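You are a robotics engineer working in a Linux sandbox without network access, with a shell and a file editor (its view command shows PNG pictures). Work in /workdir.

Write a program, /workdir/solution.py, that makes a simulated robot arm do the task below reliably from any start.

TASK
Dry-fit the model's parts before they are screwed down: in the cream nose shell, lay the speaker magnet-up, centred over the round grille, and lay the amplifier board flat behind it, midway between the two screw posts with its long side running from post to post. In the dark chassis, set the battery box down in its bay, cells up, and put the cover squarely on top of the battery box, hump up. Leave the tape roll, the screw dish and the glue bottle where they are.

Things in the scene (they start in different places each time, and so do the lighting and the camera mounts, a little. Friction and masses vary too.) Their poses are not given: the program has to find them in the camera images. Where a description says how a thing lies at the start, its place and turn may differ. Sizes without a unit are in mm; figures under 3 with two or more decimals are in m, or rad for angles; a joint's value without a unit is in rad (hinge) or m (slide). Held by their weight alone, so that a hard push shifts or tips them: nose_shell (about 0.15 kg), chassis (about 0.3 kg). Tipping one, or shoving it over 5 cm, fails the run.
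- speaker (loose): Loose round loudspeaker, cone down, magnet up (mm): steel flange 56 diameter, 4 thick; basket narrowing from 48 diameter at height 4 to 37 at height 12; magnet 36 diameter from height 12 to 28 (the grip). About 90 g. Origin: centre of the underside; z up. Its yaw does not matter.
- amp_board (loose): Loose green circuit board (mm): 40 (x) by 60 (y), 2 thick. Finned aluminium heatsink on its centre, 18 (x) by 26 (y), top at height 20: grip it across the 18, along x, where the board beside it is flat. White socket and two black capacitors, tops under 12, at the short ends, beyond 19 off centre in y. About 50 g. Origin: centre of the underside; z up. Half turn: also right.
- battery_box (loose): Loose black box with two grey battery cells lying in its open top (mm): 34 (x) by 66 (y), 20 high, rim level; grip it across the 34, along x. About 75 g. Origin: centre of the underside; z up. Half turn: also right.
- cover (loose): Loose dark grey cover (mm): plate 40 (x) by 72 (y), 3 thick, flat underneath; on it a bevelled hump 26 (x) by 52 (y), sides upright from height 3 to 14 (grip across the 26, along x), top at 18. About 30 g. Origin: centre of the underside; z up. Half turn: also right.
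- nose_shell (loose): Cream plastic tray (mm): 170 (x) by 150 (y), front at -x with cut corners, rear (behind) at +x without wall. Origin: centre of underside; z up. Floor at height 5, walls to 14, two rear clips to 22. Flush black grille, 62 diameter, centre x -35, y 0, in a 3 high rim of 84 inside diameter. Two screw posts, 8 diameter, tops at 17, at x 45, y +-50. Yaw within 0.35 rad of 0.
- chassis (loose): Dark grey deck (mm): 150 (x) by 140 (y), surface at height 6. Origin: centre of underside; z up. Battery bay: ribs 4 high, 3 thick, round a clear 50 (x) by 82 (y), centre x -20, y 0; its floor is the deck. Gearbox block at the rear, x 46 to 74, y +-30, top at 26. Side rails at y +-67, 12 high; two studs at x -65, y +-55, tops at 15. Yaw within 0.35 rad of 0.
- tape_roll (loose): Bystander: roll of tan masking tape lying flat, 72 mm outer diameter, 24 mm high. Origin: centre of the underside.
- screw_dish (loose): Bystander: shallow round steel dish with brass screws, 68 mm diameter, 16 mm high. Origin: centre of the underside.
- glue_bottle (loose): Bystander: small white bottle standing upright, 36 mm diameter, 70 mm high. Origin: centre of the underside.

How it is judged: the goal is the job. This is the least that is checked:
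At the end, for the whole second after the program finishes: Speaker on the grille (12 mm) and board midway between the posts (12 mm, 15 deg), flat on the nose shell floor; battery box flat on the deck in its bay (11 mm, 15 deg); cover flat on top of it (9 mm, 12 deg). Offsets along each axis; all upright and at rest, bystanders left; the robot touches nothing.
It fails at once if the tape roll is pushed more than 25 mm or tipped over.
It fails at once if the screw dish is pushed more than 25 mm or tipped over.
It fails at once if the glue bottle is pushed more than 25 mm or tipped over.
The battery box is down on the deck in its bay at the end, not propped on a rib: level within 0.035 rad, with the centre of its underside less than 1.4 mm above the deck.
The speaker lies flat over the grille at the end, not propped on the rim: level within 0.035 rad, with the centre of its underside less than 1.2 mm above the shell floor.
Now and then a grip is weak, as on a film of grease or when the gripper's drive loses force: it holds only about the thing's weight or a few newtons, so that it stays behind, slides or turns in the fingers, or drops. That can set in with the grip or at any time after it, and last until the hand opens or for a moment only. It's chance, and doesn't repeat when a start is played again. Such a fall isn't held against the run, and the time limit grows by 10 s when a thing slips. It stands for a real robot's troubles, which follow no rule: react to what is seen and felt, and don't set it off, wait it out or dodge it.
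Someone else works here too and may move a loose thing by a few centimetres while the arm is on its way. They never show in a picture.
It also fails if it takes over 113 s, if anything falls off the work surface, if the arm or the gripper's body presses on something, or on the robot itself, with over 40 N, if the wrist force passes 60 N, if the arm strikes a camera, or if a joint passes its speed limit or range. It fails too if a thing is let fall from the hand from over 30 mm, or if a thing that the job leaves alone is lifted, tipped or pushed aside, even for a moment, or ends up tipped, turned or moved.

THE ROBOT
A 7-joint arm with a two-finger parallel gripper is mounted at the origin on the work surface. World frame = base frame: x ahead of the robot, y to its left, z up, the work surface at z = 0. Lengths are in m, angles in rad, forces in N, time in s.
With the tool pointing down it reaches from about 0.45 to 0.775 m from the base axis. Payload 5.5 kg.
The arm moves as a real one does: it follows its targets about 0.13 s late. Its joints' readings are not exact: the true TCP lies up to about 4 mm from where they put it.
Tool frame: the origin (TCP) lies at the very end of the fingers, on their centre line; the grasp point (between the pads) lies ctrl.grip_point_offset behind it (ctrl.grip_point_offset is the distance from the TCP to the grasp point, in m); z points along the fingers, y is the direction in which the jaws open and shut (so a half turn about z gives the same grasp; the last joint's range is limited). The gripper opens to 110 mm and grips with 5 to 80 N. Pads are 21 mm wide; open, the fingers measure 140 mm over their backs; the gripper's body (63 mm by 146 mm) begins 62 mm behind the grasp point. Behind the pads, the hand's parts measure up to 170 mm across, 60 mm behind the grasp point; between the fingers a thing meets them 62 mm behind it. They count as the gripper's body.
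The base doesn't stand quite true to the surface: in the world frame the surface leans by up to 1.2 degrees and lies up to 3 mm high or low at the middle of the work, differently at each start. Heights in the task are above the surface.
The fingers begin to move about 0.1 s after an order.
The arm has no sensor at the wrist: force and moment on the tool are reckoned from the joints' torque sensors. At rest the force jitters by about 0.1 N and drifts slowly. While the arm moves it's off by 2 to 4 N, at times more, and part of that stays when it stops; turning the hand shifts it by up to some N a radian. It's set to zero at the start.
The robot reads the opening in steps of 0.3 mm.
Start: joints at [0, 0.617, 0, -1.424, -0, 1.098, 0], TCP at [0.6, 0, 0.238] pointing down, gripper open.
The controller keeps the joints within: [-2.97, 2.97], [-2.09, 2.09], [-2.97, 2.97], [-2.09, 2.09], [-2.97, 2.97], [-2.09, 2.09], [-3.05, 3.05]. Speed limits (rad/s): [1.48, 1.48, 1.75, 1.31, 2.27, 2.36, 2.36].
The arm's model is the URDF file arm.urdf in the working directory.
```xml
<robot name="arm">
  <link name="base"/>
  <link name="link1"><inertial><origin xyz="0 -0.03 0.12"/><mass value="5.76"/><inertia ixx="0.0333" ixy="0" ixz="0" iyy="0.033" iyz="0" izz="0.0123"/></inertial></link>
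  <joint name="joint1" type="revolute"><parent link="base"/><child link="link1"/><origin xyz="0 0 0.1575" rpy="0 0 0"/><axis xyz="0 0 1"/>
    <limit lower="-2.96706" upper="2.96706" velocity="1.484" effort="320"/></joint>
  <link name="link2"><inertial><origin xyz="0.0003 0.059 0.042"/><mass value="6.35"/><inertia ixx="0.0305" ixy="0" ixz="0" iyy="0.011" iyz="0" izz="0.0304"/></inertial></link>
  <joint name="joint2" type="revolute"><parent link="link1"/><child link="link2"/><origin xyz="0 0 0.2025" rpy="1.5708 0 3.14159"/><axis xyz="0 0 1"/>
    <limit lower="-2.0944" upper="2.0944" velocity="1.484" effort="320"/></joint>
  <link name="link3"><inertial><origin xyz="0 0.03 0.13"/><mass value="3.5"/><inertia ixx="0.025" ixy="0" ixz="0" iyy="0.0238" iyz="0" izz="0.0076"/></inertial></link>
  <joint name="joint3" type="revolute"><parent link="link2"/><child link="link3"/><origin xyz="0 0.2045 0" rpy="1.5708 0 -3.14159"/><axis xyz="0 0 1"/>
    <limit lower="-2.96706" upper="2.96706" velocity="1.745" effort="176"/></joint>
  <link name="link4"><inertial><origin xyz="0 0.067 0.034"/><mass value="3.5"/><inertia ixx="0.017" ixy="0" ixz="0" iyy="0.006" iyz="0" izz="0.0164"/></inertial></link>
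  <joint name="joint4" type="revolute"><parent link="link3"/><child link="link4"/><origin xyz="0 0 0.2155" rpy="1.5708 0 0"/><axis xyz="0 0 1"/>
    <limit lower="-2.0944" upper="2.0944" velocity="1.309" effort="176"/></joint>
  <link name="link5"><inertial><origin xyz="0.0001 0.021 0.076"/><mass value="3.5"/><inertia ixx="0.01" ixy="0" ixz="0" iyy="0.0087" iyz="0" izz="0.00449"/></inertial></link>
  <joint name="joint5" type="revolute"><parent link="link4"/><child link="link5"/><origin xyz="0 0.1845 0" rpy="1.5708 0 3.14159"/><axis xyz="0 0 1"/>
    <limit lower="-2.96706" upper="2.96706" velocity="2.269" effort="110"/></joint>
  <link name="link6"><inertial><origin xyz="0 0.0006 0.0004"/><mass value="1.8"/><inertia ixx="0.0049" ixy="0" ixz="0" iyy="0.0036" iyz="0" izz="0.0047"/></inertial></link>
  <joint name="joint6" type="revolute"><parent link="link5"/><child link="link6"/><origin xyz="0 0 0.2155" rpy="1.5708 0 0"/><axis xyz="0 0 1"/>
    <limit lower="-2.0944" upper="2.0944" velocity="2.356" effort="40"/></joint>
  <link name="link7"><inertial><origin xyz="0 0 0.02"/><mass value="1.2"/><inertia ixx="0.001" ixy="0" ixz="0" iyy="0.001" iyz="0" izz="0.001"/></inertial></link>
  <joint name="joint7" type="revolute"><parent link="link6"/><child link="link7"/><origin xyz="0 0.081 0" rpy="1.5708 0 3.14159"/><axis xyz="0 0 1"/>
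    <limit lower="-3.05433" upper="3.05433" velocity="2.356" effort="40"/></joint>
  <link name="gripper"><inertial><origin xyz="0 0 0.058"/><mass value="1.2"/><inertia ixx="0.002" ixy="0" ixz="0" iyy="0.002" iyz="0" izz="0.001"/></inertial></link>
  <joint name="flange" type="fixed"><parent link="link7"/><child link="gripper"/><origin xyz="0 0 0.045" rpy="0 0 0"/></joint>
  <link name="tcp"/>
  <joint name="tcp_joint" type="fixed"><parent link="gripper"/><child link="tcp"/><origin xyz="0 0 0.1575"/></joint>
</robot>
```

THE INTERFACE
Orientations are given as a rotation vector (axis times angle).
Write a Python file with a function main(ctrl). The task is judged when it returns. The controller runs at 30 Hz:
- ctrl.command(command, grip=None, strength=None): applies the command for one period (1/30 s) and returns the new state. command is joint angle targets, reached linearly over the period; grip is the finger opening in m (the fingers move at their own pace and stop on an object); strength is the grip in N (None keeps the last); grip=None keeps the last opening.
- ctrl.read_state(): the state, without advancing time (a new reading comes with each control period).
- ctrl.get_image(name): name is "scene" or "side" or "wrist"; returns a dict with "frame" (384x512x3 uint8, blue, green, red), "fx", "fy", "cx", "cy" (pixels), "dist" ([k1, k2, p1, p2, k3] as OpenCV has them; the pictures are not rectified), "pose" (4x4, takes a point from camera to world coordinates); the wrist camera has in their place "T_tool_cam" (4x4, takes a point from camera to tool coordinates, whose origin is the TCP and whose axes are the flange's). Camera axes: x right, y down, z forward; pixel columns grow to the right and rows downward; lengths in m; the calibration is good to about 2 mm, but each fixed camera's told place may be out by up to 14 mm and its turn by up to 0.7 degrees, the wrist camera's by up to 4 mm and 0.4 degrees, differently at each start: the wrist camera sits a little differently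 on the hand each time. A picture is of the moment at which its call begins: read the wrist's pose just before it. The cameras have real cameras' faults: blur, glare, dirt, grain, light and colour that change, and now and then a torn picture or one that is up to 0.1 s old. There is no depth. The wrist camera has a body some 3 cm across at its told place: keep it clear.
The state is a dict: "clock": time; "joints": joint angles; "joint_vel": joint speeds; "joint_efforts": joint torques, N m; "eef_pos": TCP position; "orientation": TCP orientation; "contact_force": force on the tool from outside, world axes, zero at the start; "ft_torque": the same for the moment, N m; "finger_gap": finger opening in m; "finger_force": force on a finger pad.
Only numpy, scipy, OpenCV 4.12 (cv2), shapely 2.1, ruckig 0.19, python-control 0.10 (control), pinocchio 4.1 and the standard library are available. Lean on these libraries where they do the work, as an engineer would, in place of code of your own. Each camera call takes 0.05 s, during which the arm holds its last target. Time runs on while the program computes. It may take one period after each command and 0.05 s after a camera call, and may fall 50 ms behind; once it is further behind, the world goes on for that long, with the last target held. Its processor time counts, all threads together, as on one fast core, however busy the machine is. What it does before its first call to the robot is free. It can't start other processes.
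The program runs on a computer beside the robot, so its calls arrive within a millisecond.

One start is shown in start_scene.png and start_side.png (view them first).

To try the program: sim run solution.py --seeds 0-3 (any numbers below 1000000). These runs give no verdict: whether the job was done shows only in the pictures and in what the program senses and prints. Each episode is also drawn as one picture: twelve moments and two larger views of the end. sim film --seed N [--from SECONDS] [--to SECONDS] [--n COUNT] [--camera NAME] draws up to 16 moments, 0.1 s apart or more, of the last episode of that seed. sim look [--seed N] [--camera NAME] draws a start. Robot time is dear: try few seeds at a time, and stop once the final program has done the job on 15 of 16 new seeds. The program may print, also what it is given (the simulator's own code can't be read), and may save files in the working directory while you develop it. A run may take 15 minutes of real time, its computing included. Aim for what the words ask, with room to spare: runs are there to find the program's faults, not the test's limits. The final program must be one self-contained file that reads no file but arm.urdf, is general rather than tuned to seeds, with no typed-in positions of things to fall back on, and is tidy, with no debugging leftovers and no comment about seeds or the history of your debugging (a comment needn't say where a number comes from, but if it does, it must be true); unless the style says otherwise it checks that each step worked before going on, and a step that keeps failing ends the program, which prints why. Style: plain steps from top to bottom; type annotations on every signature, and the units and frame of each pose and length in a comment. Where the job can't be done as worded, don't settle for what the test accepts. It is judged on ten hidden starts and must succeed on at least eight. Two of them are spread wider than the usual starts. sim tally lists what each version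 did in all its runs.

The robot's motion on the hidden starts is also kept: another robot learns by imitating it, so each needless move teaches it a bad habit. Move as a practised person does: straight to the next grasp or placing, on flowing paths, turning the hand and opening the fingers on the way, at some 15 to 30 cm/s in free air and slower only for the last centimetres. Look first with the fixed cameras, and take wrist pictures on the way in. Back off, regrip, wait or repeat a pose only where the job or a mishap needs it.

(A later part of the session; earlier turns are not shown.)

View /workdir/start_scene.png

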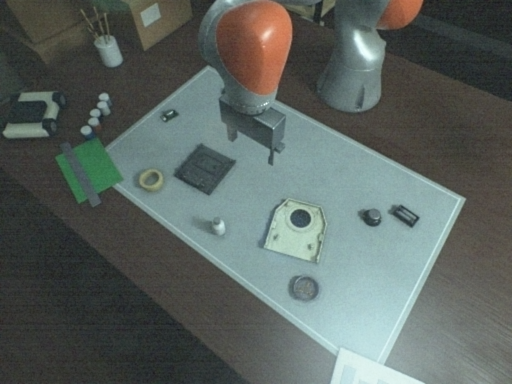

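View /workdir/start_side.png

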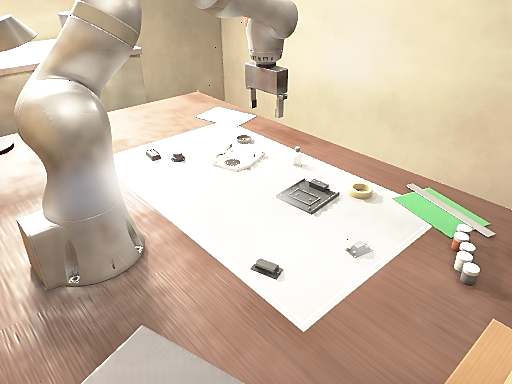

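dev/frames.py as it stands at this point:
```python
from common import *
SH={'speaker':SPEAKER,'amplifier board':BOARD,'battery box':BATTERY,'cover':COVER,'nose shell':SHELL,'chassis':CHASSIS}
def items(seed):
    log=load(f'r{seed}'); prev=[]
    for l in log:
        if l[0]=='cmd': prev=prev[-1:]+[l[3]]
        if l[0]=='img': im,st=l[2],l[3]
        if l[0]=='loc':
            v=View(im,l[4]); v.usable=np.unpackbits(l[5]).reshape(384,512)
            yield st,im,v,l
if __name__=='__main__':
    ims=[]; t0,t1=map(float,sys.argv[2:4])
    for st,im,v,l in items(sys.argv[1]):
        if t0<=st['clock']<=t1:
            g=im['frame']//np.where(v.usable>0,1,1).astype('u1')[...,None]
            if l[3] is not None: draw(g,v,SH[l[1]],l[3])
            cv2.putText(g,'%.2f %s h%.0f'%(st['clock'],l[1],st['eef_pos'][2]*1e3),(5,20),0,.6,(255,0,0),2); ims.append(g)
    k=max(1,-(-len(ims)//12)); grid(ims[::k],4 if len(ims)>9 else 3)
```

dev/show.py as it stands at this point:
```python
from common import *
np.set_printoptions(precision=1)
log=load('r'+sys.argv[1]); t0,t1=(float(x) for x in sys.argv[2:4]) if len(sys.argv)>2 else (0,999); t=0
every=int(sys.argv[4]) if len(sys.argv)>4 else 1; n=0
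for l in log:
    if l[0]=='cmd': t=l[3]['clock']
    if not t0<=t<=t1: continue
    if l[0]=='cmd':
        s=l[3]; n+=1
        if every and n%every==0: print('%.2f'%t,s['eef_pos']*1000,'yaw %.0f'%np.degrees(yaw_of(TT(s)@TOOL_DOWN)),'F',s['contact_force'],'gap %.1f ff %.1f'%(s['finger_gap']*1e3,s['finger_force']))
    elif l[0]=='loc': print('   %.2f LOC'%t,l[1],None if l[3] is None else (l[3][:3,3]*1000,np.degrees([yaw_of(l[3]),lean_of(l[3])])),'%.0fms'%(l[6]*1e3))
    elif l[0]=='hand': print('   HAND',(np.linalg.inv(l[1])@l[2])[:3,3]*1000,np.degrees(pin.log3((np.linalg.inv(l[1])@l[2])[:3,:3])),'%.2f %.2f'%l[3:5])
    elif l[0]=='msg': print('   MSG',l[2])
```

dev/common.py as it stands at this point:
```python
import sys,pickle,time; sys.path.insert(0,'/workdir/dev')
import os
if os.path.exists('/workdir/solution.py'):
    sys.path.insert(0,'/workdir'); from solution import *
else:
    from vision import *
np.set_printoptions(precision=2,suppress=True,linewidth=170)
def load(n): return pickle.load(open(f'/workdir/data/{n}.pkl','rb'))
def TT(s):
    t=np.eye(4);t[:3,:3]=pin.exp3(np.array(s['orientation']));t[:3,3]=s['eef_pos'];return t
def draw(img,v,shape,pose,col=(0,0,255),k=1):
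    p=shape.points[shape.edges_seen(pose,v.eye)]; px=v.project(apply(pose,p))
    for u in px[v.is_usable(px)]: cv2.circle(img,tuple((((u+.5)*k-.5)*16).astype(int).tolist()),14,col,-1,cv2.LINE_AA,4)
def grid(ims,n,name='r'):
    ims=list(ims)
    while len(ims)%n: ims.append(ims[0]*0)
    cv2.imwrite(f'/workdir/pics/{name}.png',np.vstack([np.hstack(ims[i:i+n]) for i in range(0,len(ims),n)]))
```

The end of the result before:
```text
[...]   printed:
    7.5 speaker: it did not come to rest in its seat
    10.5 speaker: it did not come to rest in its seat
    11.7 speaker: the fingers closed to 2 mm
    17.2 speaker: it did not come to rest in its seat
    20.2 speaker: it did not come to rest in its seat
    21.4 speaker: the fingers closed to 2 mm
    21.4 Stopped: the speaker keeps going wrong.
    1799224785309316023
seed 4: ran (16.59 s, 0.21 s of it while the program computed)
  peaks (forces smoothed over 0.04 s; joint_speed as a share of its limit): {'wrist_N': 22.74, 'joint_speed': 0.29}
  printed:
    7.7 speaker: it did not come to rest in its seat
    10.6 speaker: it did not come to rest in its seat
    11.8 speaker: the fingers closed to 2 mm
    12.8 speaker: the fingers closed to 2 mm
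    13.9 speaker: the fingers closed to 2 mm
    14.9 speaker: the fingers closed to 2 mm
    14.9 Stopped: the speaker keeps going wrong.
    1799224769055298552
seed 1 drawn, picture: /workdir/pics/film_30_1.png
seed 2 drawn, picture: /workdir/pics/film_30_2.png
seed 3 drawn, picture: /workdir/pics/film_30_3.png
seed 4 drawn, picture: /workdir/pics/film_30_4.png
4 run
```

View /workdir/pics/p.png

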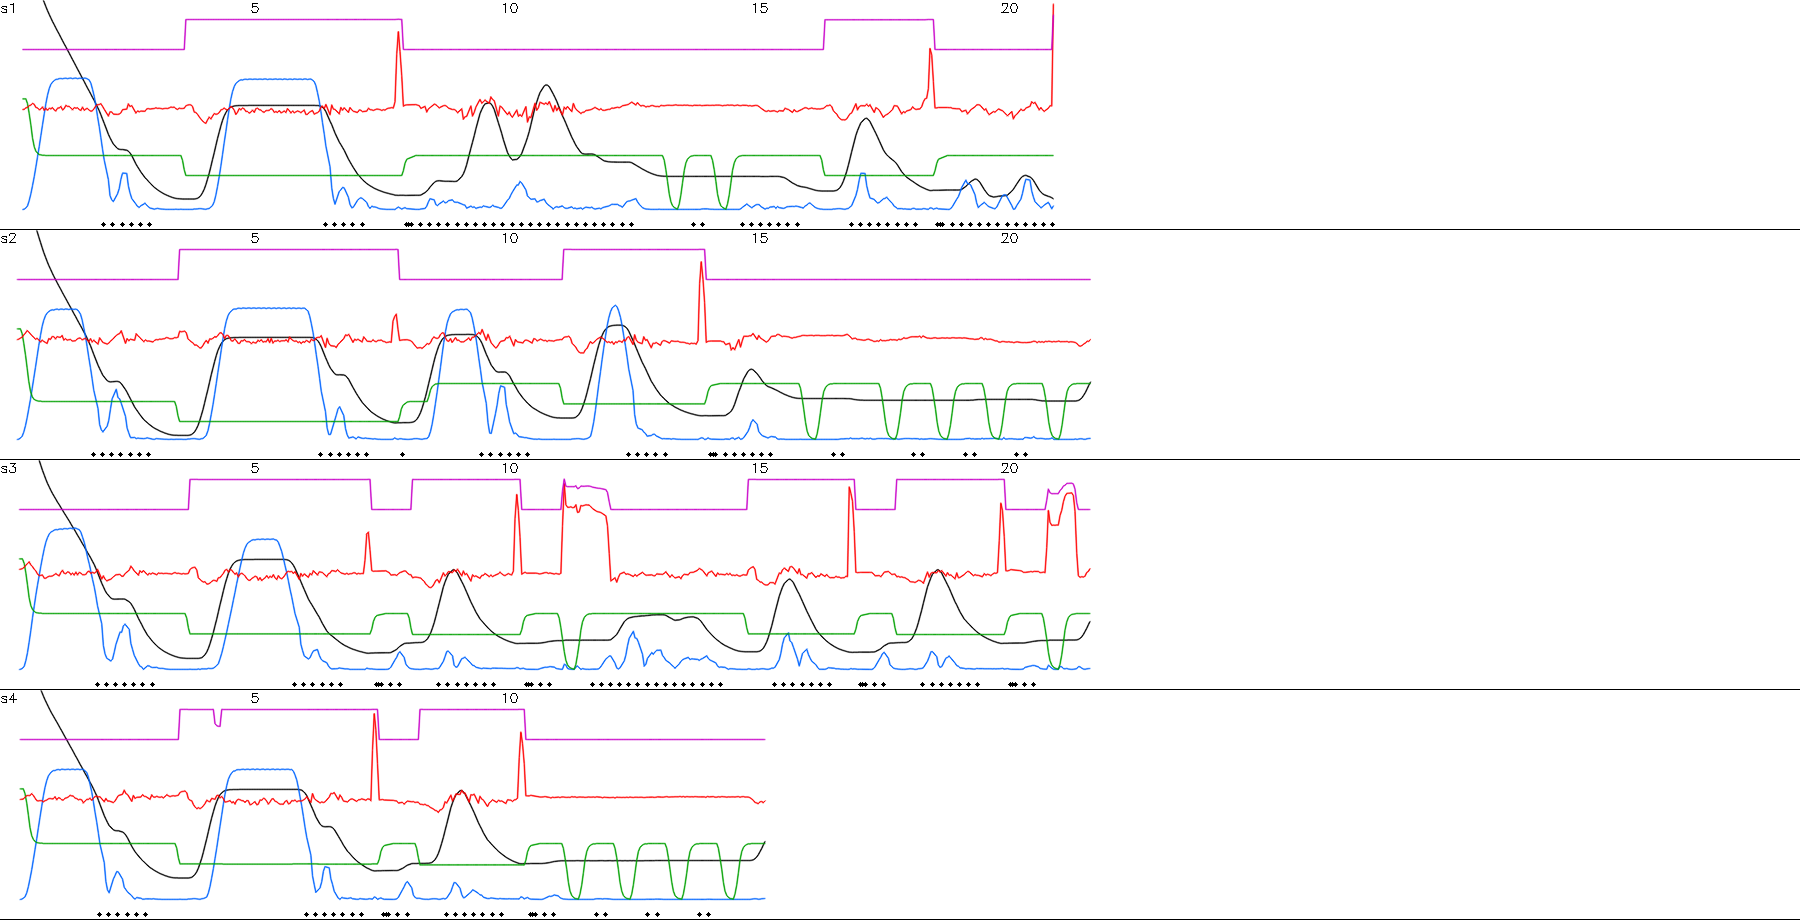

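```bash
cd /workdir; for i in 1 2 3 4; do cp data/r$i.pkl data/r${i}a.pkl; done; python3 dev/frames.py 1 7.1 11.3; cp pics/r.png pics/r2.png; python3 dev/frames.py 4 7 11.2; python3 dev/show.py 1 6 11 0;  python3 dev/show.py 4 3.4 8.2 | awk 'NR<45 || /LOC|HAND/ || NR>125'
```

View /workdir/pics/r2.png

View /workdir/pics/r.png

```text
   HAND [-0.1 -0.4 -1. ] [-0.5 -0.1 -0.2] 0.41 0.55
   6.51 LOC chassis (array([674.7, 158.4,   0.5]), array([-3.6,  0.5])) 51ms
   HAND [-0.1 -0.3 -0.7] [-0.5 -0.1 -0.2] 0.39 0.55
   6.69 LOC chassis (array([674.9, 162.1,   1.2]), array([-3.7,  0.8])) 70ms
   HAND [-0.1 -0.4 -0.9] [-0.4 -0.1 -0.2] 0.38 0.55
   6.88 LOC chassis (array([673.8, 156.7,  -1.7]), array([-3.5,  0.2])) 56ms
   HAND [-0.1 -0.9 -2.5] [-0.  -0.  -0.1] 0.31 0.57
   7.06 LOC chassis (array([674.5, 155.9,   2. ]), array([-3.6,  0.5])) 52ms
   HAND [-0.1 -0.9 -2.9] [ 0.3 -0.  -0. ] 0.29 0.57
   7.24 LOC chassis (array([674.7, 157.1,   2. ]), array([-3.6,  0.3])) 46ms
   8.12 LOC battery box (array([657.3, 163.4, -12.2]), array([176.4,   0.2])) 56ms
   8.12 LOC battery box (array([657.2, 167.2, -12.8]), array([-3.9,  0.8])) 52ms
   8.12 LOC battery box (array([657.4, 167.2, -12.8]), array([-3.9,  0.2])) 40ms
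   MSG battery box: it did not come to rest in its seat
   8.41 LOC battery box (array([656.4, 161.6, -12. ]), array([-3.7,  8. ])) 58ms
   8.59 LOC battery box (array([656.5, 167.2, -14.1]), array([-3.8,  7.5])) 59ms
   8.78 LOC battery box (array([655.6, 176.4, -24.6]), array([-3.8,  6.2])) 60ms
   8.96 LOC battery box (array([656.9, 173.2, -11. ]), array([-3.9,  3. ])) 62ms
   9.14 LOC battery box (array([655.3, 164.1, -11.1]), array([-4.,  7.])) 64ms
   9.32 LOC battery box (array([656.4, 171.2, -12.2]), array([-3.4,  7.6])) 56ms
   9.51 LOC battery box (array([656.5, 172.6, -17.1]), array([-3.4,  7.9])) 54ms
   9.69 LOC battery box (array([672.6, 177.1, -43.8]), array([-3.9,  8.3])) 51ms
   9.88 LOC battery box (array([654.3, 158. ,  -1.9]), array([-3.5,  4.9])) 58ms
   10.06 LOC battery box (array([659.4, 148.2,  18. ]), array([-4. ,  3.3])) 47ms
   10.24 LOC battery box (array([657.3, 143. ,  26.4]), array([-3.4,  7.3])) 64ms
   10.43 LOC battery box (array([657.3, 143.9,  27.4]), array([-3.4,  7.4])) 62ms
   10.61 LOC battery box (array([659.3, 148.6,  20.4]), array([176.3,   3.9])) 47ms
   10.79 LOC battery box (array([659.1, 149.2,  36.3]), array([-4. ,  3.7])) 57ms
   10.97 LOC battery box (array([659.6, 149.5,  25.5]), array([-3.7,  7.4])) 53ms
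3.42 [ 540.4 -298.8   22. ] yaw -29 F [1.5 2.1 1.1] gap 55.9 ff 0.0
3.46 [ 540.4 -298.8   21.7] yaw -29 F [1.6 2.2 1.2] gap 55.9 ff 0.0
3.49 [ 540.4 -298.8   21.6] yaw -29 F [1.5 2.3 1.1] gap 55.9 ff 0.0
3.52 [ 540.5 -298.8   21.5] yaw -29 F [1.6 2.3 1.3] gap 51.2 ff 0.0
3.56 [ 540.5 -298.8   21.5] yaw -29 F [1.5 2.3 1.4] gap 41.7 ff 0.0
3.59 [ 540.5 -298.8   21.4] yaw -29 F [1.4 2.5 2.3] gap 35.6 ff 15.0
3.62 [ 540.5 -298.8   21.4] yaw -29 F [1.3 2.5 2.6] gap 35.6 ff 15.0
3.66 [ 540.5 -298.8   21.4] yaw -29 F [1.3 2.5 2.7] gap 35.6 ff 15.0
3.69 [ 540.5 -298.8   21.4] yaw -29 F [1.3 2.5 2.8] gap 35.6 ff 15.0
3.73 [ 540.5 -298.8   21.4] yaw -29 F [1.4 2.4 2.3] gap 35.6 ff 15.0
3.76 [ 540.4 -298.8   21.5] yaw -29 F [1.6 2.5 0.2] gap 35.6 ff 15.0
3.79 [ 540.4 -298.7   21.7] yaw -29 F [ 1.6  2.4 -0.2] gap 35.6 ff 15.0
3.83 [ 540.4 -298.7   22.2] yaw -29 F [ 1.5  2.5 -0.4] gap 35.6 ff 15.0
3.86 [ 540.3 -298.7   23.3] yaw -29 F [ 1.4  2.6 -1.7] gap 35.6 ff 15.0
3.89 [ 540.3 -298.7   25.1] yaw -29 F [ 1.7  2.5 -2.5] gap 35.6 ff 15.0
3.92 [ 540.3 -298.7   27.7] yaw -29 F [ 1.5  2.9 -3.1] gap 35.6 ff 15.0
3.96 [ 540.2 -298.6   31.3] yaw -29 F [ 0.5  2.8 -2.8] gap 35.6 ff 15.0
3.99 [ 540.3 -298.7   35.9] yaw -29 F [ 1.3  2.7 -3. ] gap 35.6 ff 15.0
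4.03 [ 540.3 -298.7   41.3] yaw -29 F [ 0.7  2.7 -2.7] gap 35.6 ff 15.0
4.06 [ 540.4 -298.7   47.4] yaw -29 F [ 0.9  2.9 -2.1] gap 35.6 ff 15.0
4.09 [ 540.4 -298.6   53.9] yaw -29 F [ 0.4  1.7 -1.4] gap 35.6 ff 15.0
4.12 [ 540.5 -298.5   60.8] yaw -29 F [ 1.4  1.5 -0.3] gap 35.6 ff 15.0
4.16 [ 540.5 -298.    67.8] yaw -29 F [-0.5  0.8 -0.6] gap 35.6 ff 15.0
4.19 [ 540.7 -297.2   74.8] yaw -29 F [-0.2  0.4 -0.8] gap 35.6 ff 15.0
4.22 [ 541.1 -295.8   81.5] yaw -29 F [1.3 0.5 0.4] gap 35.6 ff 15.0
4.26 [ 541.8 -293.9   87.7] yaw -28 F [0.5 0.  0.2] gap 35.6 ff 15.0
4.29 [ 542.8 -291.3   93.3] yaw -28 F [-0.2 -0.3  0.1] gap 35.6 ff 8.0
4.33 [ 544.  -288.1   98. ] yaw -28 F [ 0.6 -0.4  1.3] gap 35.6 ff 6.9
4.36 [ 545.6 -284.3  101.8] yaw -28 F [ 0.1 -0.3  1.4] gap 35.6 ff 6.6
4.39 [ 547.4 -279.7  104.7] yaw -27 F [-0.2  0.5  0.6] gap 35.6 ff 6.5
4.42 [ 549.6 -274.5  106.7] yaw -27 F [0.1 1.  1. ] gap 35.6 ff 15.0
4.46 [ 551.9 -268.6  108. ] yaw -26 F [-0.2  0.7  0.2] gap 35.3 ff 15.0
4.49 [ 554.5 -262.1  108.8] yaw -25 F [ 0.6  0.3 -0.8] gap 35.3 ff 15.0
4.53 [ 557.3 -255.   109.3] yaw -25 F [ 0.6  0.4 -0.8] gap 35.3 ff 15.0
4.56 [ 560.2 -247.6  109.6] yaw -24 F [ 0.3  1.6 -0.6] gap 35.3 ff 15.0
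4.59 [ 563.  -239.8  109.8] yaw -23 F [ 0.4  2.1 -0.4] gap 35.3 ff 15.0
4.62 [ 565.8 -231.8  109.9] yaw -22 F [ 0.8  1.1 -1.1] gap 35.3 ff 15.0
4.66 [ 568.6 -223.8  109.9] yaw -21 F [ 0.9  1.3 -0.8] gap 35.3 ff 15.0
4.69 [ 571.2 -215.6  110. ] yaw -21 F [ 0.8  1.  -1.5] gap 35.3 ff 15.0
4.72 [ 573.8 -207.4  110. ] yaw -20 F [ 0.8  1.6 -0.3] gap 35.3 ff 15.0
4.76 [ 576.3 -199.1  110. ] yaw -19 F [1.1 0.8 0. ] gap 35.3 ff 15.0
4.79 [ 578.6 -190.7  110. ] yaw -18 F [ 1.6 -0.2 -0.1] gap 35.3 ff 15.0
4.83 [ 580.9 -182.4  110. ] yaw -17 F [ 1.2  1.2 -0.4] gap 35.3 ff 15.0
4.86 [ 583. -174.  110.] yaw -17 F [ 1.3  1.  -0.4] gap 35.3 ff 15.0
   HAND [ 0.1  0.3 -2.1] [-1.1 -0.1  0. ] 0.47 0.76
   6.12 LOC nose shell (array([622.7, 132.6,   7.3]), array([-17. ,   0.3])) 49ms
   HAND [ 0.1  0.  -2.1] [-1.4 -0.1 -0. ] 0.45 0.76
   6.31 LOC nose shell (array([621.8, 135. ,   5.4]), array([-17.5,   0.4])) 47ms
   HAND [ 0.  -0.2 -2.3] [-1.7 -0.1 -0. ] 0.43 0.76
   6.49 LOC nose shell (array([621.2, 135.4,   5.9]), array([-16.4,   0.4])) 42ms
   HAND [-0.  -0.2 -2.4] [-1.6 -0.1 -0. ] 0.43 0.76
   6.67 LOC nose shell (array([621.8, 135.2,   5.3]), array([-17. ,   0.4])) 44ms
   HAND [-0.  -0.5 -2.4] [-2. -0. -0.] 0.40 0.75
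   6.86 LOC nose shell (array([621.8, 135.2,   5. ]), array([-17. ,   0.5])) 38ms
   HAND [ 0.  -0.7 -3. ] [-1.9 -0.  -0. ] 0.35 0.75
   7.04 LOC nose shell (array([621.9, 135.1,   5.2]), array([-17. ,   0.8])) 40ms
   HAND [-0.  -0.9 -3.2] [-2.  -0.1 -0. ] 0.30 0.74
   7.22 LOC nose shell (array([622. , 135. ,   5.4]), array([-17.1,   0.3])) 36ms
7.47 [588.6 145.4  28.6] yaw 14 F [-2.3 -1.2 28.6] gap 35.6 ff 15.0
7.51 [588.7 145.4  28.6] yaw 14 F [-1.2 -0.4 23.1] gap 35.6 ff 15.0
7.54 [588.8 145.4  28.7] yaw 14 F [ 0.5 -0.1 12. ] gap 35.6 ff 15.0
7.58 [588.7 145.4  28.7] yaw 14 F [ 2.9  0.2 -0.1] gap 40.3 ff 0.0
7.61 [588.6 145.4  28.7] yaw 14 F [ 2.5  0.2 -0.1] gap 47.8 ff 0.0
7.64 [588.6 145.3  28.8] yaw 14 F [ 2.6  0.2 -0. ] gap 51.9 ff 0.0
7.67 [588.6 145.3  28.8] yaw 14 F [ 2.6  0.1 -0.2] gap 53.9 ff 0.0
   7.67 LOC speaker (array([596.3, 146.7,  21.4]), array([-82.3,   0.9])) 23ms
   7.67 LOC speaker (array([596.3, 146.7,  21.7]), array([0.7, 1.1])) 24ms
   7.67 LOC speaker (array([596.3, 146.8,  21.6]), array([3.3, 1.2])) 24ms
   MSG speaker: it did not come to rest in its seat
7.86 [588.5 145.3  28.9] yaw 14 F [ 2.8  0.2 -0.3] gap 55.9 ff 0.0
7.89 [588.6 145.3  28.9] yaw 14 F [ 2.8  0.2 -0.4] gap 55.9 ff 0.0
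7.92 [588.6 145.3  29. ] yaw 14 F [ 2.5  0.2 -0.5] gap 55.9 ff 0.0
7.96 [588.7 145.3  29.2] yaw 14 F [ 2.   0.3 -1.2] gap 55.9 ff 0.0
   7.96 LOC speaker (array([595.8, 146.6,  21.8]), array([6.7, 4.1])) 20ms
8.04 [590.3 145.6  31.1] yaw 14 F [ 2.7  0.8 -1. ] gap 55.9 ff 0.0
8.07 [591.1 145.8  32.1] yaw 14 F [ 1.9  0.5 -1.5] gap 55.9 ff 0.0
8.11 [592.2 146.   33.3] yaw 14 F [ 2.   0.4 -1. ] gap 55.9 ff 0.0
8.14 [593.4 146.3  34.4] yaw 14 F [ 2.9  0.6 -0.6] gap 55.9 ff 0.0
   8.14 LOC speaker (array([595.7, 146.6,  21.7]), array([0.9, 4.2])) 16ms
```

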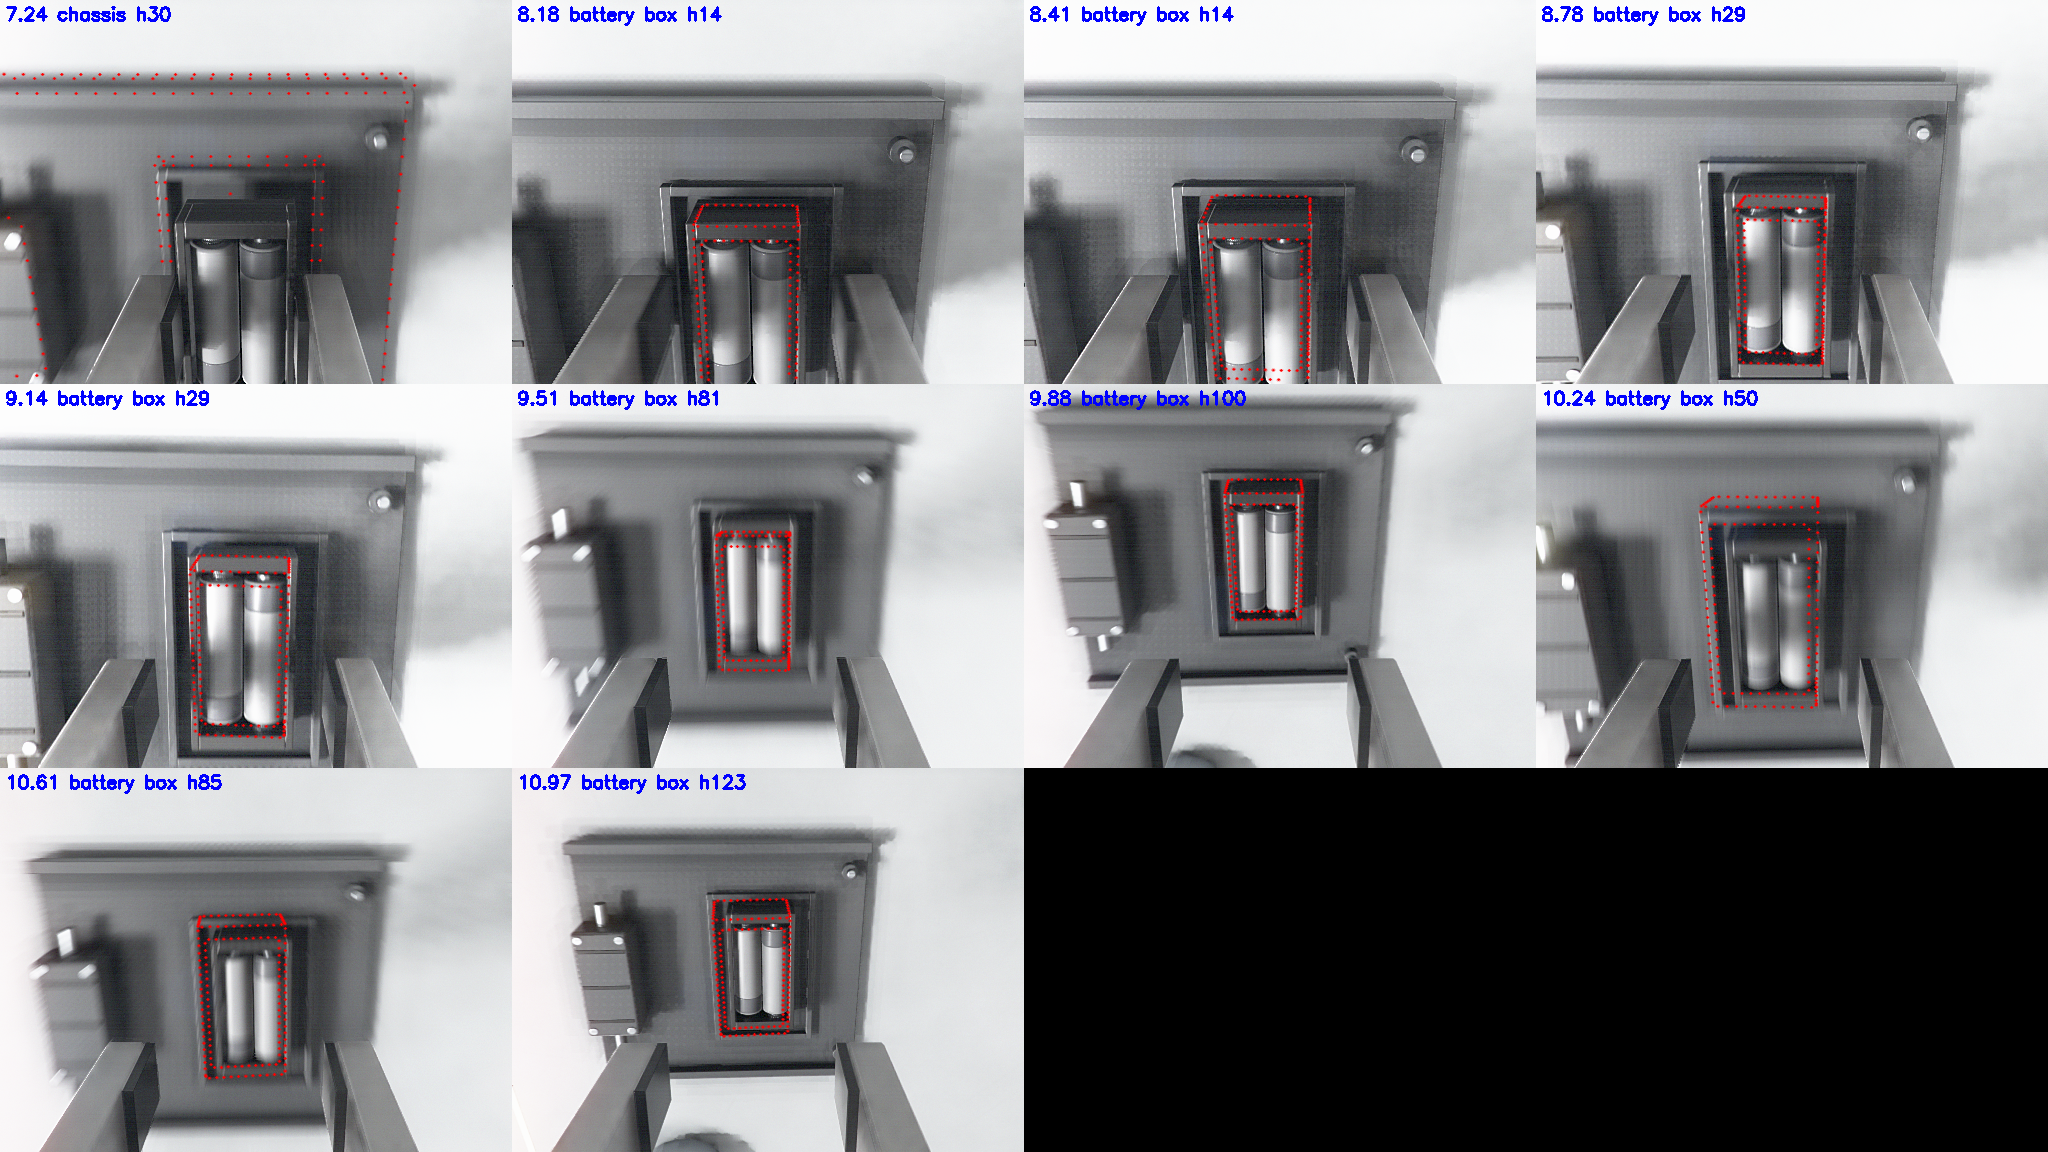

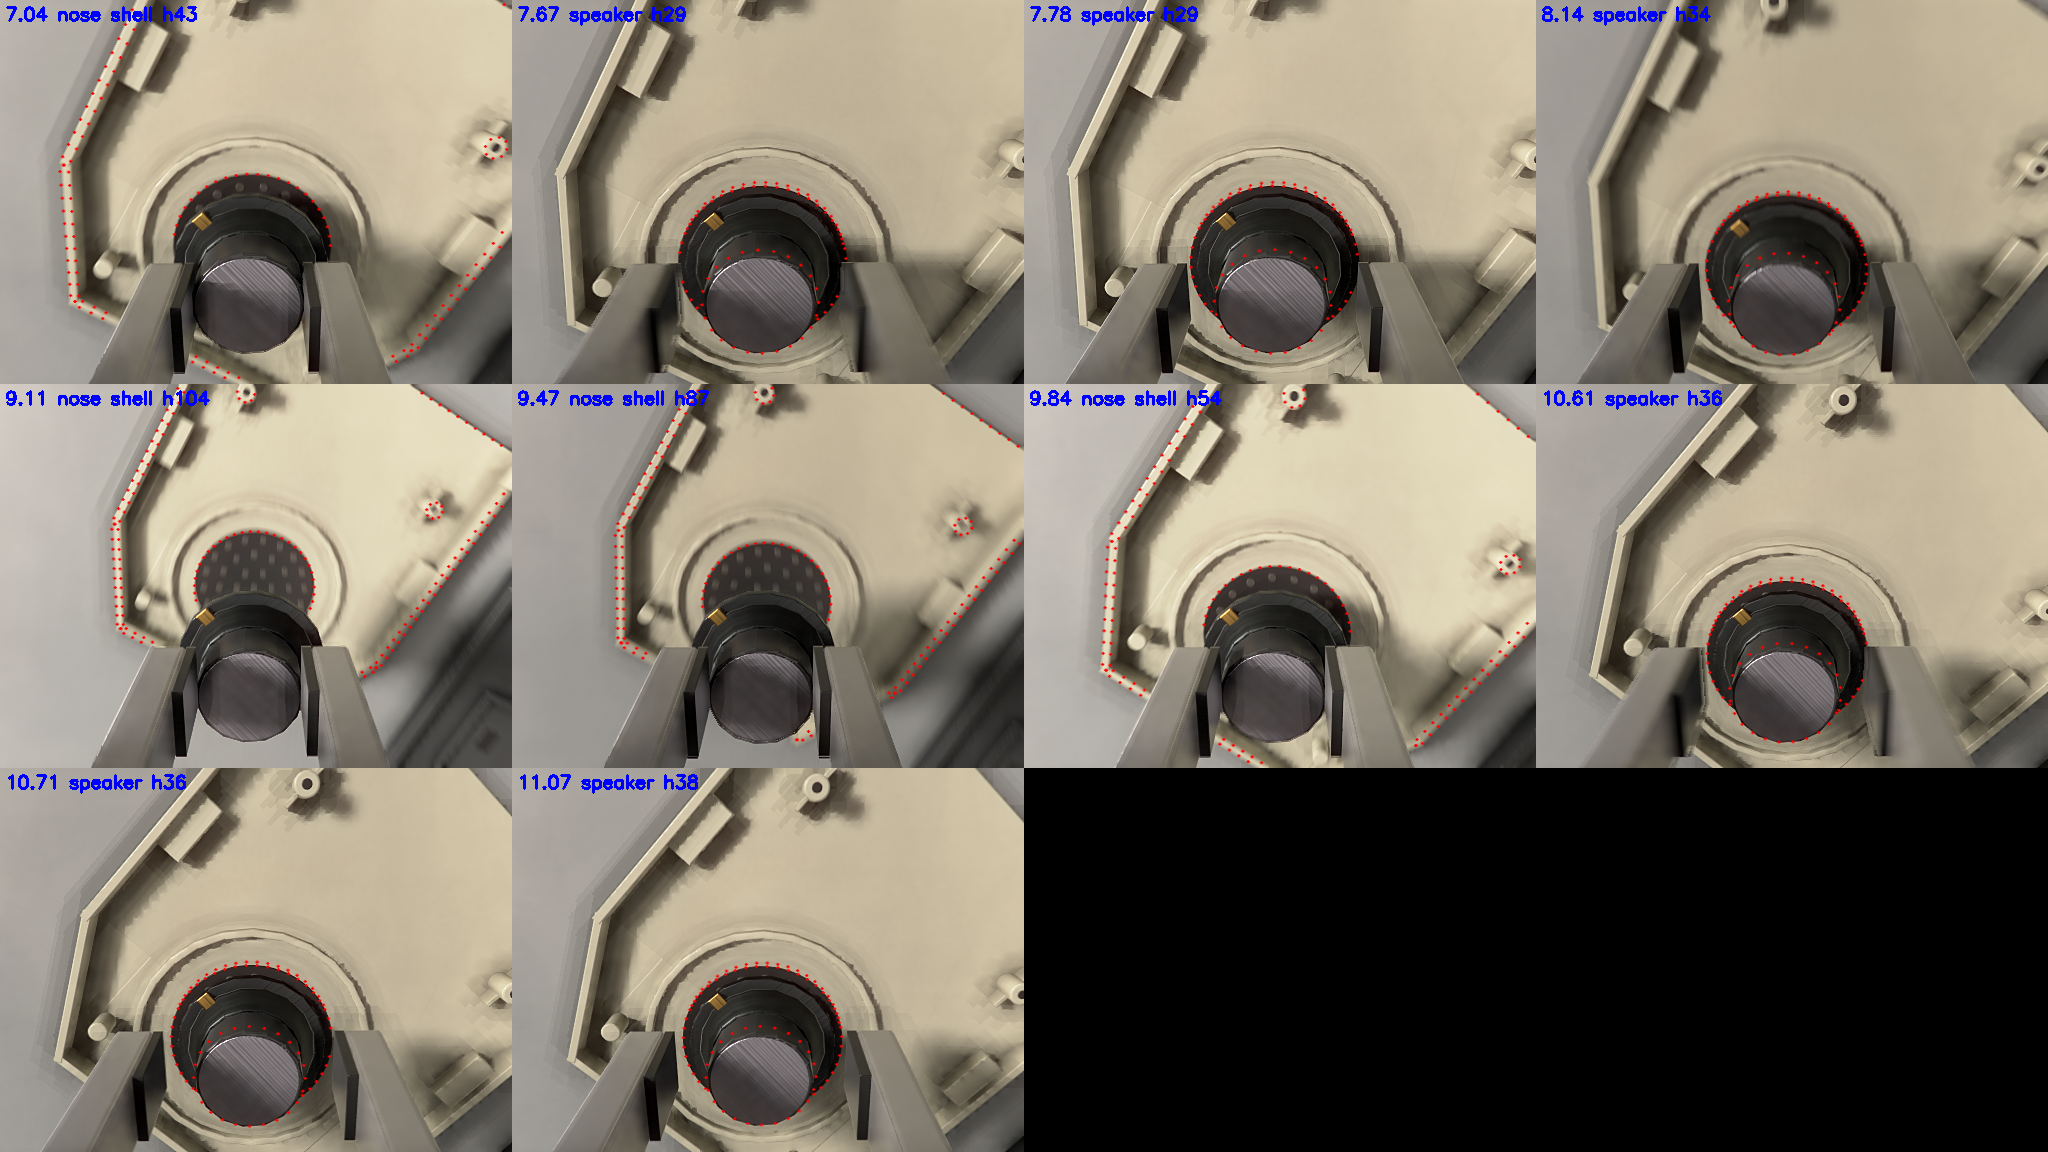

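```bash
cd /workdir; python3 - <<'E'
import sys; sys.path.insert(0,'dev')
from common import *
from frames import items,SH
ims=[]
for st,im,v,l in items('1a'):
    if l[1]=='chassis' and st['clock']<8 or 8.15<st['clock']<8.2:
        g=cv2.resize(im['frame'],None,fx=1.3,fy=1.3,interpolation=cv2.INTER_CUBIC)
        f=refine(v,CHASSIS,l[3] if l[1]=='chassis' else last,LIES_FLAT); last=f.pose; print(st['clock'],f.pose[:3,3]*1000,f.match,f.in_view)
        draw(g,v,CHASSIS,f.pose,k=1.3); ims.append(g)
grid(ims,3)
E
python3 dev/show.py 1a 6.3 8.1; python3 dev/show.py 1a 1.8 3.7 4;python3 dev/show.py 2a 1.4 3.5 0;python3 dev/show.py 3a 1.4 3.7 0; python3 dev/show.py 4a 1.4 3.7 0
```

View /workdir/pics/r.png

```text
6.5083 [674.65 158.35   0.54] 0.17772979297917801 0.6875
6.6917 [674.9  162.13   1.15] 0.2556233690371571 0.6842105263157895
6.875 [673.77 156.71  -1.73] 0.18459703495880592 0.6513157894736842
7.0583 [674.52 156.06   1.82] 0.2092639947271628 0.5445544554455446
7.2417 [674.67 157.06   2.04] 0.20240935077457006 0.48184818481848185
8.175 [674.47 157.15   1.8 ] 0.27976490860576375 0.5214521452145214
6.31 [668.2 122.5 104. ] yaw -90 F [-7.3  2.5 -1.3] gap 33.9 ff 15.0
6.34 [667.2 130.3 103.9] yaw -91 F [-7.4  2.5 -1.1] gap 33.9 ff 15.0
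6.38 [666.3 137.4 103.7] yaw -91 F [-7.5  2.4 -0.6] gap 33.9 ff 15.0
6.41 [665.5 143.9 103.2] yaw -92 F [-7.3  3.2  0.8] gap 33.9 ff 15.0
6.44 [664.8 149.7 102.1] yaw -92 F [-6.8  3.9  1.1] gap 33.9 ff 15.0
6.47 [664.2 154.6 100.4] yaw -93 F [-5.5  3.2  0.3] gap 33.9 ff 15.0
6.51 [663.7 158.8  97.9] yaw -94 F [-5.9  2.6  1.7] gap 33.9 ff 15.0
   HAND [-0.1 -0.4 -1. ] [-0.5 -0.1 -0.2] 0.41 0.55
   6.51 LOC chassis (array([674.7, 158.4,   0.5]), array([-3.6,  0.5])) 51ms
6.59 [663.1 166.   88.3] yaw -95 F [-6.2  3.8 -1.8] gap 33.9 ff 15.0
6.62 [663.  167.4  84.7] yaw -95 F [-5.2  3.6  1.5] gap 33.9 ff 15.0
6.66 [663.  168.1  80.6] yaw -95 F [-5.3  4.2  0.1] gap 33.9 ff 15.0
6.69 [662.6 168.2  76.5] yaw -95 F [-5.4  4.   0. ] gap 33.9 ff 15.0
   HAND [-0.1 -0.3 -0.7] [-0.5 -0.1 -0.2] 0.39 0.55
   6.69 LOC chassis (array([674.9, 162.1,   1.2]), array([-3.7,  0.8])) 70ms
6.78 [660.4 166.2  67.5] yaw -95 F [-6.4  2.  -1.5] gap 33.9 ff 15.0
6.81 [659.4 165.3  64.8] yaw -94 F [-4.9  3.1  0.7] gap 33.9 ff 15.0
6.84 [658.3 164.3  62.1] yaw -94 F [-6.   2.9 -0.2] gap 33.9 ff 15.0
6.88 [657.2 163.4  59. ] yaw -94 F [-6.5  2.1  0.5] gap 33.9 ff 15.0
   HAND [-0.1 -0.4 -0.9] [-0.4 -0.1 -0.2] 0.38 0.55
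   6.88 LOC chassis (array([673.8, 156.7,  -1.7]), array([-3.5,  0.2])) 56ms
6.96 [655.4 162.6  50.5] yaw -94 F [-6.1  2.3 -1. ] gap 33.9 ff 15.0
6.99 [655.  162.6  47.6] yaw -94 F [-5.2  2.3  0.6] gap 33.9 ff 15.0
7.03 [655.  162.7  44.6] yaw -94 F [-5.1  2.2 -0.2] gap 33.9 ff 15.0
7.06 [655.  162.5  41.8] yaw -94 F [-4.9  2.  -0.6] gap 33.9 ff 15.0
   HAND [-0.1 -0.9 -2.5] [-0.  -0.  -0.1] 0.31 0.57
   7.06 LOC chassis (array([674.5, 155.9,   2. ]), array([-3.6,  0.5])) 52ms
7.14 [654.6 161.1  35.5] yaw -94 F [-6.8  1.2 -1. ] gap 33.9 ff 15.0
7.17 [654.5 160.4  33.5] yaw -94 F [-6.6  1.9 -0.2] gap 33.9 ff 15.0
7.21 [654.4 159.6  31.6] yaw -94 F [-7.   1.2 -0.3] gap 33.9 ff 15.0
7.24 [654.3 158.9  29.7] yaw -94 F [-7.1  1.2 -0.7] gap 33.9 ff 15.0
   HAND [-0.1 -0.9 -2.9] [ 0.3 -0.  -0. ] 0.29 0.57
   7.24 LOC chassis (array([674.7, 157.1,   2. ]), array([-3.6,  0.3])) 46ms
7.33 [654.3 157.7  26. ] yaw -94 F [-7.4  1.2 -0.6] gap 33.9 ff 15.0
7.36 [654.4 157.5  24.9] yaw -94 F [-7.1  0.9  0.4] gap 33.9 ff 15.0
7.39 [654.5 157.5  23.7] yaw -94 F [-6.9  0.8 -0. ] gap 33.9 ff 15.0
7.42 [654.5 157.7  22.7] yaw -94 F [-7.5  1.1 -0.1] gap 33.9 ff 15.0
7.46 [654.5 157.9  21.7] yaw -94 F [-7.6  1.4 -0.3] gap 33.9 ff 15.0
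7.49 [654.6 158.   20.9] yaw -94 F [-7.7  1.9 -0.1] gap 33.9 ff 15.0
7.53 [654.6 158.2  20.1] yaw -94 F [-7.8  1.7  0.1] gap 33.9 ff 15.0
7.56 [654.6 158.2  19.4] yaw -94 F [-7.6  1.6  0.1] gap 33.9 ff 15.0
7.59 [654.6 158.3  18.7] yaw -94 F [-7.4  1.7 -0. ] gap 33.9 ff 15.0
7.62 [654.6 158.3  18.1] yaw -94 F [-7.2  1.8 -0.3] gap 33.9 ff 15.0
7.66 [654.7 158.3  17.5] yaw -94 F [-7.2  1.5 -0.1] gap 33.9 ff 15.0
7.69 [654.7 158.3  17. ] yaw -94 F [-7.   1.7 -0.2] gap 33.9 ff 15.0
7.72 [654.7 158.3  16.5] yaw -94 F [-6.7  1.6  0.2] gap 33.9 ff 15.0
7.76 [654.7 158.3  16. ] yaw -94 F [-6.6  1.6  0.4] gap 33.9 ff 15.0
7.79 [654.7 158.4  15.6] yaw -94 F [-6.6  1.6  0.5] gap 33.9 ff 15.0
7.83 [654.7 158.4  15.2] yaw -94 F [-6.7  1.7  0.6] gap 33.9 ff 15.0
7.86 [654.7 158.4  14.8] yaw -94 F [-6.6  1.5  0.5] gap 33.9 ff 15.0
7.89 [654.7 158.4  14.4] yaw -94 F [-6.7  1.7  2.6] gap 33.9 ff 15.0
7.92 [654.8 158.4  14.2] yaw -94 F [-9.9  0.7 18.5] gap 33.9 ff 15.0
7.96 [654.9 158.4  14.1] yaw -94 F [-10.6   0.1  25.9] gap 33.9 ff 15.1
7.99 [655.  158.4  14.2] yaw -94 F [-9.8  0.4 19.3] gap 33.9 ff 15.0
8.03 [655.  158.4  14.2] yaw -94 F [-7.7  0.9 11.2] gap 33.9 ff 15.0
8.06 [654.9 158.4  14.1] yaw -94 F [-6.4  1.4  1.1] gap 38.6 ff 0.0
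8.09 [654.8 158.4  14.1] yaw -94 F [-6.6  1.3  1.4] gap 46.1 ff 0.0
1.91 [ 573.8 -289.7  105.7] yaw -53 F [-3.9 -2.   1.2] gap 53.9 ff 0.0
2.04 [ 568.4 -309.5   90.5] yaw -57 F [-5.  -0.5  1.1] gap 53.9 ff 0.0
   2.08 LOC battery box (array([ 558. , -336.7,    1.3]), array([24.5,  0.2])) 57ms
2.23 [ 567.  -319.2   68.4] yaw -60 F [-4.  -0.  -0.9] gap 53.9 ff 0.0
   2.26 LOC battery box (array([ 557. , -335.2,    3.4]), array([22.7,  0.4])) 71ms
2.41 [ 564.1 -325.1   59.9] yaw -62 F [-4.1  2.7 -1.2] gap 53.9 ff 0.0
   2.44 LOC battery box (array([ 556.8, -336.2,    5.2]), array([21.8,  0.6])) 56ms
2.59 [ 558.4 -334.6   56.5] yaw -66 F [-5.5  0.7  1. ] gap 53.9 ff 0.0
   2.62 LOC battery box (array([ 556.6, -333.8,    1.2]), array([22.6,  0.2])) 48ms
2.77 [ 556.9 -335.9   40.1] yaw -68 F [-5.8  0.6 -0.8] gap 53.9 ff 0.0
   2.81 LOC battery box (array([ 556.7, -334.2,    2.4]), array([22.8,  0.6])) 44ms
2.96 [ 556.7 -334.2   28.2] yaw -68 F [-6.1  0.8  0.3] gap 53.9 ff 0.0
   2.99 LOC battery box (array([ 556.8, -334.3,    2.7]), array([22.9,  0.4])) 56ms
3.14 [ 556.7 -334.2   19.7] yaw -67 F [-5.3  1.5  0.4] gap 53.9 ff 0.0
3.27 [ 556.7 -334.3   15.5] yaw -67 F [-5.   0.9  0.3] gap 53.9 ff 0.0
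3.41 [ 556.7 -334.3   12.6] yaw -67 F [-5.5  0.9  0.8] gap 53.9 ff 0.0
3.54 [ 556.7 -334.3   10.8] yaw -67 F [-5.1  1.4  0. ] gap 53.9 ff 0.0
3.67 [ 556.8 -334.3   10.4] yaw -67 F [-5.   1.3  0.4] gap 39.7 ff 0.0
   1.87 LOC amplifier board (array([ 540.9, -314.7,  -20.7]), array([45.8,  0.4])) 38ms
   2.05 LOC amplifier board (array([ 548.7, -319. ,   -3.3]), array([46.4,  0.5])) 46ms
   2.23 LOC amplifier board (array([ 548.1, -319.5,   -3.5]), array([45.8,  0.7])) 61ms
   2.42 LOC amplifier board (array([ 548.2, -318.4,   -7.4]), array([46.1,  0.2])) 40ms
   2.60 LOC amplifier board (array([ 548.6, -318.8,   -3.5]), array([46.5,  0.3])) 40ms
   2.78 LOC amplifier board (array([ 548.7, -318.8,   -2.9]), array([46.5,  0.2])) 48ms
   2.97 LOC amplifier board (array([ 548.8, -318.9,   -3. ]), array([46.8,  0.7])) 44ms
   1.94 LOC speaker (array([355.4, 259.8,  -3.4]), array([3.8, 0.3])) 24ms
   2.12 LOC speaker (array([354.1, 260.1,  -4.4]), array([4.8, 0.8])) 28ms
   2.31 LOC speaker (array([354.2, 259.6,  -5.5]), array([11.6,  0.7])) 24ms
   2.49 LOC speaker (array([354.6, 258.2,  -6.2]), array([2.3, 0.4])) 16ms
   2.67 LOC speaker (array([355.4, 260. ,  -1.6]), array([2.2, 0.7])) 24ms
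   2.86 LOC speaker (array([354.7, 260.1,  -4.5]), array([1.8, 0.7])) 24ms
   3.04 LOC speaker (array([354.5, 260. ,  -4. ]), array([-5.1,  0.8])) 24ms
   1.99 LOC speaker (array([ 540.3, -301.2,    6.4]), array([-4.7,  0.1])) 33ms
   2.17 LOC speaker (array([ 540.8, -298.8,    6.2]), array([-1.1,  0.6])) 24ms
   2.36 LOC speaker (array([ 541. , -298.4,    6.5]), array([9.3, 0.7])) 20ms
   2.54 LOC speaker (array([ 540.6, -298.7,    6.4]), array([-3.6,  0.9])) 24ms
   2.73 LOC speaker (array([ 540.5, -298.7,    6.3]), array([-0.9,  0.6])) 24ms
   2.91 LOC speaker (array([ 540.5, -298.8,    6.7]), array([-1.5,  0.9])) 19ms
```

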